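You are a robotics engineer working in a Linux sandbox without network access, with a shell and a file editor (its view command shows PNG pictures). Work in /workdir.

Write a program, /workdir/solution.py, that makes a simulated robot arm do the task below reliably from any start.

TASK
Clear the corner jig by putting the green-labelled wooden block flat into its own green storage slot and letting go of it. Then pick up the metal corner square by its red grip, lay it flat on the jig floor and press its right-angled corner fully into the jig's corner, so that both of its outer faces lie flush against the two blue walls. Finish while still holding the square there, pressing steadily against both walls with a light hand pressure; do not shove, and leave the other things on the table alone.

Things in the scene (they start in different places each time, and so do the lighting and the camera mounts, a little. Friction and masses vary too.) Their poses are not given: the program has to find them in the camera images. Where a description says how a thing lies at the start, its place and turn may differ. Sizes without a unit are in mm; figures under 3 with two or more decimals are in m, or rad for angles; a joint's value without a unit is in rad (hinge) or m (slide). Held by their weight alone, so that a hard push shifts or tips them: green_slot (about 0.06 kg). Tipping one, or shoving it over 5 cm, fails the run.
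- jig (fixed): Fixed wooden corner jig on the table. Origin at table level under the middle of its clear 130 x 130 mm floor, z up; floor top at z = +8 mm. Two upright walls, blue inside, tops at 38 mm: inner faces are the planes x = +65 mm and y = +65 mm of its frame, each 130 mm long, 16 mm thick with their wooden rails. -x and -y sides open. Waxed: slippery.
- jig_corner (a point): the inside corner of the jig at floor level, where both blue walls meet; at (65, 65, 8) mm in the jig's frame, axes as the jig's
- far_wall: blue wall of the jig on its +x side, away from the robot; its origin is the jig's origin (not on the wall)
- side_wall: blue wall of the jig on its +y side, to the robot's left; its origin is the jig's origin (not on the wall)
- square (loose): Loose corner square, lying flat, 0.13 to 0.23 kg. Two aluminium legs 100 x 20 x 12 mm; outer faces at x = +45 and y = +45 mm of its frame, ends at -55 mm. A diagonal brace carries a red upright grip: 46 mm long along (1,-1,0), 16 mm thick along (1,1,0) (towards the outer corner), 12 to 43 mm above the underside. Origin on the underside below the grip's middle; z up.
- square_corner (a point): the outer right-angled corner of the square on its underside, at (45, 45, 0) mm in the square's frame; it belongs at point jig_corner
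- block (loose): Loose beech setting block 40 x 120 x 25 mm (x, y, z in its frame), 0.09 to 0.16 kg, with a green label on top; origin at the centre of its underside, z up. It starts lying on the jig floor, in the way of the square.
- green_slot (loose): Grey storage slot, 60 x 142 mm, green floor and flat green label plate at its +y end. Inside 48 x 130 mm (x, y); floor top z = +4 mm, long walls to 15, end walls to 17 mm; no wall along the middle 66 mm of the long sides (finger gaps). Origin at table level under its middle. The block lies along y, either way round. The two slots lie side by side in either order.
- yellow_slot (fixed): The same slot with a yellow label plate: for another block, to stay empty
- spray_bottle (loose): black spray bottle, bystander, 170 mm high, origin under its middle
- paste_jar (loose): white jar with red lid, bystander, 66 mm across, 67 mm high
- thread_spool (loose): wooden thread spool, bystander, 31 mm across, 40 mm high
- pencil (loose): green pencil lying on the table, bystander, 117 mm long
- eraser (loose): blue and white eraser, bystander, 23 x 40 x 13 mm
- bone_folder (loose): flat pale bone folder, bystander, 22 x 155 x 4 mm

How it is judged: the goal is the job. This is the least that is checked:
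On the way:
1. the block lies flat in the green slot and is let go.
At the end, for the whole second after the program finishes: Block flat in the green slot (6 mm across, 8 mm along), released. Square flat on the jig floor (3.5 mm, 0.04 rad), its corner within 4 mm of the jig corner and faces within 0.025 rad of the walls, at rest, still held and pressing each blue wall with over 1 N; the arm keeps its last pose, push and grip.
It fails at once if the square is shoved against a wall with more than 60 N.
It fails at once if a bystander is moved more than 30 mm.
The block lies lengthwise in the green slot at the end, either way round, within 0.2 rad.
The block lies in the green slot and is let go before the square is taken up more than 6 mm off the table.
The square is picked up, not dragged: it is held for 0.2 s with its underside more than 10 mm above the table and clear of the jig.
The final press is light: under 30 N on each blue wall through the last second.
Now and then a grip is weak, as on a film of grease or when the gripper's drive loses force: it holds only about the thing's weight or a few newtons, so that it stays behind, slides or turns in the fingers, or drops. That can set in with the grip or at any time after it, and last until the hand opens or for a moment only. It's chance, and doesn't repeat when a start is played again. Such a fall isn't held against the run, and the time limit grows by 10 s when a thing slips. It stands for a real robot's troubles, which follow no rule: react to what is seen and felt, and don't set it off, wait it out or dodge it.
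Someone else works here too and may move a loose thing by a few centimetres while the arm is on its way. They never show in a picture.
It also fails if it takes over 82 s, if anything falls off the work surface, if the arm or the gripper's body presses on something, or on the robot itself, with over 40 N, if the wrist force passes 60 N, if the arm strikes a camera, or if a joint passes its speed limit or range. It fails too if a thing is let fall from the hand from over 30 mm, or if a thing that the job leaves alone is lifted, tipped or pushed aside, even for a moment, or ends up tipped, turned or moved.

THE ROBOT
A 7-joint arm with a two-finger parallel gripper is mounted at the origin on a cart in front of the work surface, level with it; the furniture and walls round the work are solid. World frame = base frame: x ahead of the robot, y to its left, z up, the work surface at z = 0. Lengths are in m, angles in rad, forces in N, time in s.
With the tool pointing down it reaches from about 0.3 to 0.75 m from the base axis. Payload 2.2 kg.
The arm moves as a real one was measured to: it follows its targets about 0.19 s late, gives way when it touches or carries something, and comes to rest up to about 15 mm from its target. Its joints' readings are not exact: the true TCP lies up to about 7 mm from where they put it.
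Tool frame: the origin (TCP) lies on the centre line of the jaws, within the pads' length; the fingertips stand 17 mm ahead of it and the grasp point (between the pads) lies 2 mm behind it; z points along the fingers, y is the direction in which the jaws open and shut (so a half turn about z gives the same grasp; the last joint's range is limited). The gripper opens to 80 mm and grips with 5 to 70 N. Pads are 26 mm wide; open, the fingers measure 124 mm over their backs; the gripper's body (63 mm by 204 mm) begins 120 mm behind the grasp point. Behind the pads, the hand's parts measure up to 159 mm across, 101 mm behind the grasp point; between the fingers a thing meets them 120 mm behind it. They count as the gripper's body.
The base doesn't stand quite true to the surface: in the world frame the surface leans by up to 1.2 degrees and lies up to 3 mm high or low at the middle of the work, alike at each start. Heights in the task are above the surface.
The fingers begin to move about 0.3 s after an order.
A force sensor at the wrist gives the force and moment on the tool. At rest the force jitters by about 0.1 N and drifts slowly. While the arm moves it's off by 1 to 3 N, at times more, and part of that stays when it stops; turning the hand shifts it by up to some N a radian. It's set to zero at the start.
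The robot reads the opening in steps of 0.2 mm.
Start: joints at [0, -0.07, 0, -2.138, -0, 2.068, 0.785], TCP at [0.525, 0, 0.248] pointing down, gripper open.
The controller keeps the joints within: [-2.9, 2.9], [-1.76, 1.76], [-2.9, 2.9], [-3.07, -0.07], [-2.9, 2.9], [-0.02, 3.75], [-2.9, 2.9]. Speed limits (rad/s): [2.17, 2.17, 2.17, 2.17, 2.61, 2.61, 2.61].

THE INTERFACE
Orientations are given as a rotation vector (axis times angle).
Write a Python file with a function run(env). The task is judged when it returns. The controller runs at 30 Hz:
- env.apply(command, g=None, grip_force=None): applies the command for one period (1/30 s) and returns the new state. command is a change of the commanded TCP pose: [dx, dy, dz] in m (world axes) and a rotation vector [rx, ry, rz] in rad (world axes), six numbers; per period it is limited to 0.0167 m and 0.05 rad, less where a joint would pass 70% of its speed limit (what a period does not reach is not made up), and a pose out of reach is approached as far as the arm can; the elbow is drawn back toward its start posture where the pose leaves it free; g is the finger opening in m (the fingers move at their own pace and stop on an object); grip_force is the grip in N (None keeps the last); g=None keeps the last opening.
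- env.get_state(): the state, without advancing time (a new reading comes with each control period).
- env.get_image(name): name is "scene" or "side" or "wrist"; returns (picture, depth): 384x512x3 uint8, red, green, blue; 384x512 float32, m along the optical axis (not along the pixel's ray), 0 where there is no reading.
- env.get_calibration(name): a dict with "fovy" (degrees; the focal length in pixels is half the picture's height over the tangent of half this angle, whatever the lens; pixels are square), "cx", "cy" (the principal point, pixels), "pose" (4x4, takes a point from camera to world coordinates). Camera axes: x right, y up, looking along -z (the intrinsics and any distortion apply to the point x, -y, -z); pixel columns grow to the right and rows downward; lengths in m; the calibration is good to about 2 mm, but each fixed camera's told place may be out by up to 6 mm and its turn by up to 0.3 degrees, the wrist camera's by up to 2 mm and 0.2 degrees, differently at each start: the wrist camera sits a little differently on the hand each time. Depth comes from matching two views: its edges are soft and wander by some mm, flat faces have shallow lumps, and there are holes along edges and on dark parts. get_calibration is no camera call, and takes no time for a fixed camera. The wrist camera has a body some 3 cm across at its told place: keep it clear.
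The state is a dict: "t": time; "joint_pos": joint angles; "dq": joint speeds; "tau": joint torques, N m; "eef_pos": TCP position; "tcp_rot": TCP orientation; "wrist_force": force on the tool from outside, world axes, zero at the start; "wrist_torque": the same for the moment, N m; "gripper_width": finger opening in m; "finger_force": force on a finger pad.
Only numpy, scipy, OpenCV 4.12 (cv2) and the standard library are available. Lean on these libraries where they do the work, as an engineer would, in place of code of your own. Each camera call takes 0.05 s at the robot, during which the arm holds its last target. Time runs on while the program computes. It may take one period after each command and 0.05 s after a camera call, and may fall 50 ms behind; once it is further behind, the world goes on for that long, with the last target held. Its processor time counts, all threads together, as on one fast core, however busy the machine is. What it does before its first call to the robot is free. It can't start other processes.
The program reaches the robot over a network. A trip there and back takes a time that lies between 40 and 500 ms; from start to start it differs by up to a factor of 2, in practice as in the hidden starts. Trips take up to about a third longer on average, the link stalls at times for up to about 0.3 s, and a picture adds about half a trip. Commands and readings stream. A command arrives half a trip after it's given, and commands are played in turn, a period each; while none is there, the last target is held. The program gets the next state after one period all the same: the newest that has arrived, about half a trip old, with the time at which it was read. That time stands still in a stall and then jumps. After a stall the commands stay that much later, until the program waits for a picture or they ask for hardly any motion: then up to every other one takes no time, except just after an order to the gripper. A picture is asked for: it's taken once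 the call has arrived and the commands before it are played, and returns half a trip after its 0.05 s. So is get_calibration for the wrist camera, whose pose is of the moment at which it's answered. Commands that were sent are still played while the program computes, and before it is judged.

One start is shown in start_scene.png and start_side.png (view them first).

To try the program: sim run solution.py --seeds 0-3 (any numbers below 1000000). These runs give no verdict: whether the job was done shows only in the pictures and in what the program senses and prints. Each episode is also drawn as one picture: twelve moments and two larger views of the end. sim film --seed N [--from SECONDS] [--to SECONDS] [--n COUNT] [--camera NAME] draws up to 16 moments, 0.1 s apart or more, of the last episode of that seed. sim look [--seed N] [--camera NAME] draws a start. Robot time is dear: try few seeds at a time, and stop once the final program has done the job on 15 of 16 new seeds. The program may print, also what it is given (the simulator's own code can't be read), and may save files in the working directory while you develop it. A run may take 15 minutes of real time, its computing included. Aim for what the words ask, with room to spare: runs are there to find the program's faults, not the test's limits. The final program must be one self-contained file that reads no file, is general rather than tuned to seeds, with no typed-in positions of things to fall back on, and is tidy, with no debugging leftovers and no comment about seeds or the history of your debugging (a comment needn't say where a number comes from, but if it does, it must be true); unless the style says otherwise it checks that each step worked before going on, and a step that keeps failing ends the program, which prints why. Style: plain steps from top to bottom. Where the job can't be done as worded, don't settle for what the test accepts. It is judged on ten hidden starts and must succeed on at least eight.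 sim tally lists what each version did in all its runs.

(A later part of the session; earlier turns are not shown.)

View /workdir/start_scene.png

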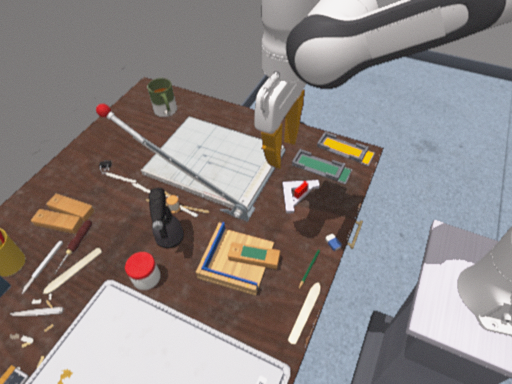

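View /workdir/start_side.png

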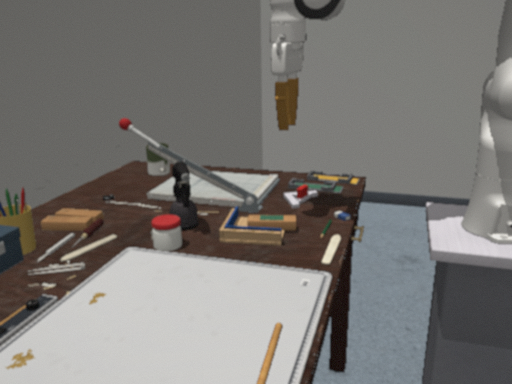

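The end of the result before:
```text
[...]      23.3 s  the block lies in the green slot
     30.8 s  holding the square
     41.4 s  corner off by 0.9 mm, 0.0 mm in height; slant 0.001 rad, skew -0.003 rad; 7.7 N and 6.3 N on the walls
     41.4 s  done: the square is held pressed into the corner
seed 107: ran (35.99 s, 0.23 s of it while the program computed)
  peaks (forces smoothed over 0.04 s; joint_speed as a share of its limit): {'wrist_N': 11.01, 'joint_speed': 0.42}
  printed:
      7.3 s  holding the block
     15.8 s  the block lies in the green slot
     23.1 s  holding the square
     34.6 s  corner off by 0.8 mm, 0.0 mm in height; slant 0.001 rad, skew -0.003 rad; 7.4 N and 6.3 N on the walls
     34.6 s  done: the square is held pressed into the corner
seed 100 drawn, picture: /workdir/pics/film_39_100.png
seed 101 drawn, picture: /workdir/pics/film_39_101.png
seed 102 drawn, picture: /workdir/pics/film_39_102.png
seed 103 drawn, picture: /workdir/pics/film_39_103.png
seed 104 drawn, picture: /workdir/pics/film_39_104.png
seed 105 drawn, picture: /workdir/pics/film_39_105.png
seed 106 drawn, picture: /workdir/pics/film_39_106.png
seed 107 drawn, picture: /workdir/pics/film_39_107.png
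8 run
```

```bash
cd /workdir; sim run solution.py --seeds 108-115 | grep -v -E "holding|printed|drawn"; python3 - <<'E'
import cv2,glob,numpy as np
fs=[sorted(glob.glob(f'pics/film_*_{s}.png'))[-1] for s in range(100,116)]
ims=[]
for f in fs:
    im=cv2.imread(f);a=cv2.resize(im[675:,:600][20:400,90:520],(300,265));b=cv2.resize(im[675:,600:][120:330,150:450],(378,265))
    o=np.hstack([a,b]);cv2.putText(o,f[-7:-4],(5,20),0,.7,(255,0,255),2);ims.append(o)
ims+=[ims[0]*0]*2
cv2.imwrite('m.png',np.vstack([np.hstack(ims[i:i+3]) for i in range(0,18,3)]))
E
sim tally
```

View /workdir/m.png

```text
seed 108: ran (38.7 s, 0.22 s of it while the program computed)
  peaks (forces smoothed over 0.04 s; joint_speed as a share of its limit): {'wrist_N': 10.57, 'joint_speed': 0.46}; upsets: ['green_slot was moved 27 mm at 9.5 s']
     18.9 s  the block lies in the green slot
     37.2 s  corner off by 0.9 mm, 0.0 mm in height; slant 0.001 rad, skew 0.001 rad; 7.8 N and 6.3 N on the walls
     37.2 s  done: the square is held pressed into the corner
seed 109: ran (39.47 s, 0.15 s of it while the program computed)
  peaks (forces smoothed over 0.04 s; joint_speed as a share of its limit): {'wrist_N': 10.45, 'joint_speed': 0.56}
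     19.6 s  the block lies in the green slot
     38.0 s  corner off by 1.2 mm, 0.1 mm in height; slant 0.001 rad, skew -0.003 rad; 7.2 N and 6.4 N on the walls
     38.0 s  done: the square is held pressed into the corner
seed 110: ran (37.6 s, 0.21 s of it while the program computed)
  peaks (forces smoothed over 0.04 s; joint_speed as a share of its limit): {'wrist_N': 10.3, 'joint_speed': 0.29}
     17.7 s  the block lies in the green slot
     36.2 s  corner off by 0.6 mm, 0.0 mm in height; slant 0.001 rad, skew 0.001 rad; 7.0 N and 6.5 N on the walls
     36.2 s  done: the square is held pressed into the corner
seed 111: ran (38.88 s, 0.41 s of it while the program computed)
  peaks (forces smoothed over 0.04 s; joint_speed as a share of its limit): {'wrist_N': 10.68, 'joint_speed': 0.64}
     18.8 s  the block lies in the green slot
     37.4 s  corner off by 1.0 mm, 0.0 mm in height; slant 0.001 rad, skew -0.004 rad; 7.6 N and 6.3 N on the walls
     37.4 s  done: the square is held pressed into the corner
seed 112: ran (48.3 s, 0.31 s of it while the program computed)
  peaks (forces smoothed over 0.04 s; joint_speed as a share of its limit): {'wrist_N': 10.31, 'joint_speed': 0.36}
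     19.4 s  the block lies in the green slot
     26.3 s  square: the grip has gone slack
     46.9 s  corner off by 0.6 mm, 0.1 mm in height; slant 0.001 rad, skew 0.003 rad; 7.0 N and 6.5 N on the walls
     46.9 s  done: the square is held pressed into the corner
seed 113: ran (42.3 s, 0.19 s of it while the program computed)
  peaks (forces smoothed over 0.04 s; joint_speed as a share of its limit): {'wrist_N': 10.69, 'joint_speed': 0.56}
     17.1 s  the block lies in the green slot
     24.8 s  square: it slid in the fingers
     40.9 s  corner off by 1.2 mm, 0.1 mm in height; slant 0.001 rad, skew -0.002 rad; 7.6 N and 6.4 N on the walls
     40.9 s  done: the square is held pressed into the corner
seed 114: ran (36.23 s, 0.29 s of it while the program computed)
  peaks (forces smoothed over 0.04 s; joint_speed as a share of its limit): {'wrist_N': 10.98, 'joint_speed': 0.32}
     16.8 s  the block lies in the green slot
     34.8 s  corner off by 0.5 mm, 0.0 mm in height; slant 0.000 rad, skew 0.001 rad; 7.2 N and 6.4 N on the walls
     34.8 s  done: the square is held pressed into the corner
seed 115: ran (41.79 s, 0.33 s of it while the program computed)
  peaks (forces smoothed over 0.04 s; joint_speed as a share of its limit): {'wrist_N': 10.4, 'joint_speed': 0.6}
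      7.0 s  block: the grip has gone slack
     20.1 s  the block lies in the green slot
     40.4 s  corner off by 1.1 mm, 0.0 mm in height; slant 0.002 rad, skew -0.003 rad; 7.5 N and 6.5 N on the walls
     40.4 s  done: the square is held pressed into the corner
8 run
version 1, probe.py: 2 runs, on seeds 0-1; peak wrist force 1 N, highest fall 0 mm, largest shift of a thing to be left alone 0 mm
version 2, dev.py: 2 runs, on seeds 0-1; peak wrist force 13 N, highest fall 0 mm, largest shift of a thing to be left alone 0 mm
version 3, dev.py: 6 runs, on seeds 2-7; peak wrist force 11 N, highest fall 0 mm, largest shift of a thing to be left alone 0 mm
version 4, dev.py: 8 runs, on seeds 8-15; peak wrist force 11 N, highest fall 0 mm, largest shift of a thing to be left alone 0 mm
version 5, dev.py: 6 runs, on seeds 14-19; peak wrist force 11 N, highest fall 0 mm, largest shift of a thing to be left alone 0 mm
version 6, dev1.py: 2 runs, on seeds 18-19; peak wrist force 10 N, highest fall 0 mm, largest shift of a thing to be left alone 0 mm
version 7, dev2.py: 2 runs, on seeds 20-21; peak wrist force 2 N, highest fall 6 mm, largest shift of a thing to be left alone 0 mm
version 8, dev2.py: 3 runs, on seeds 20-22; peak wrist force 11 N, highest fall 39 mm, largest shift of a thing to be left alone 9 mm
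version 9, solution.py as it stands: 16 runs, on seeds 100-115; peak wrist force 11 N, highest fall 0 mm, largest shift of a thing to be left alone 0 mm
```

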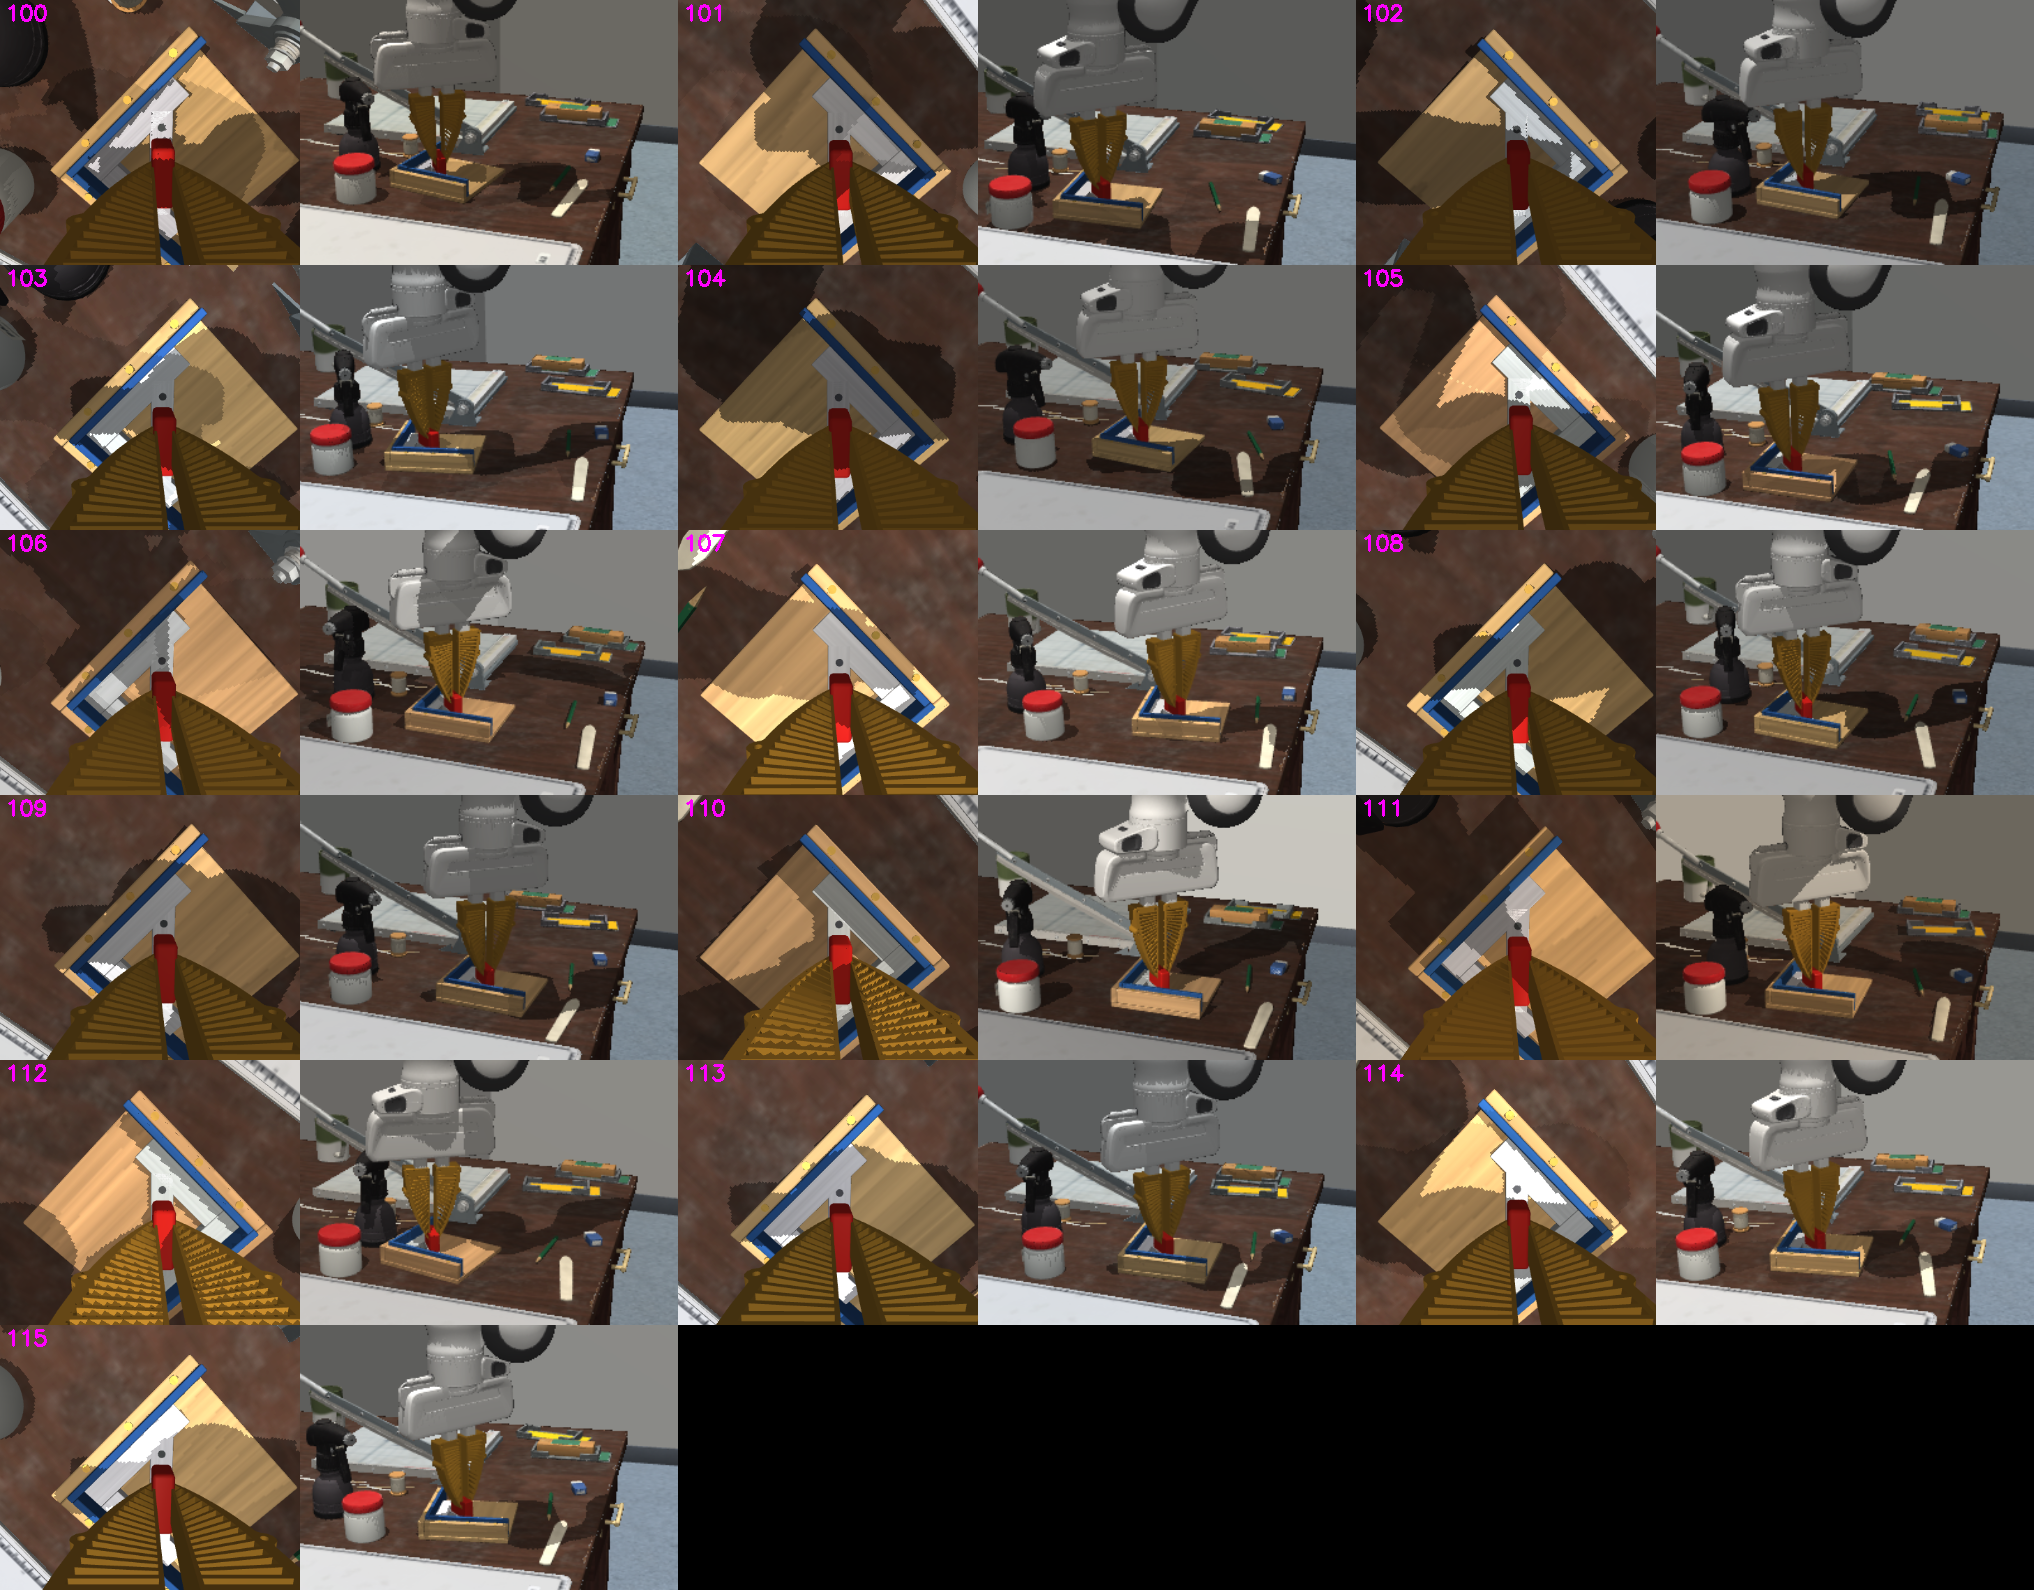

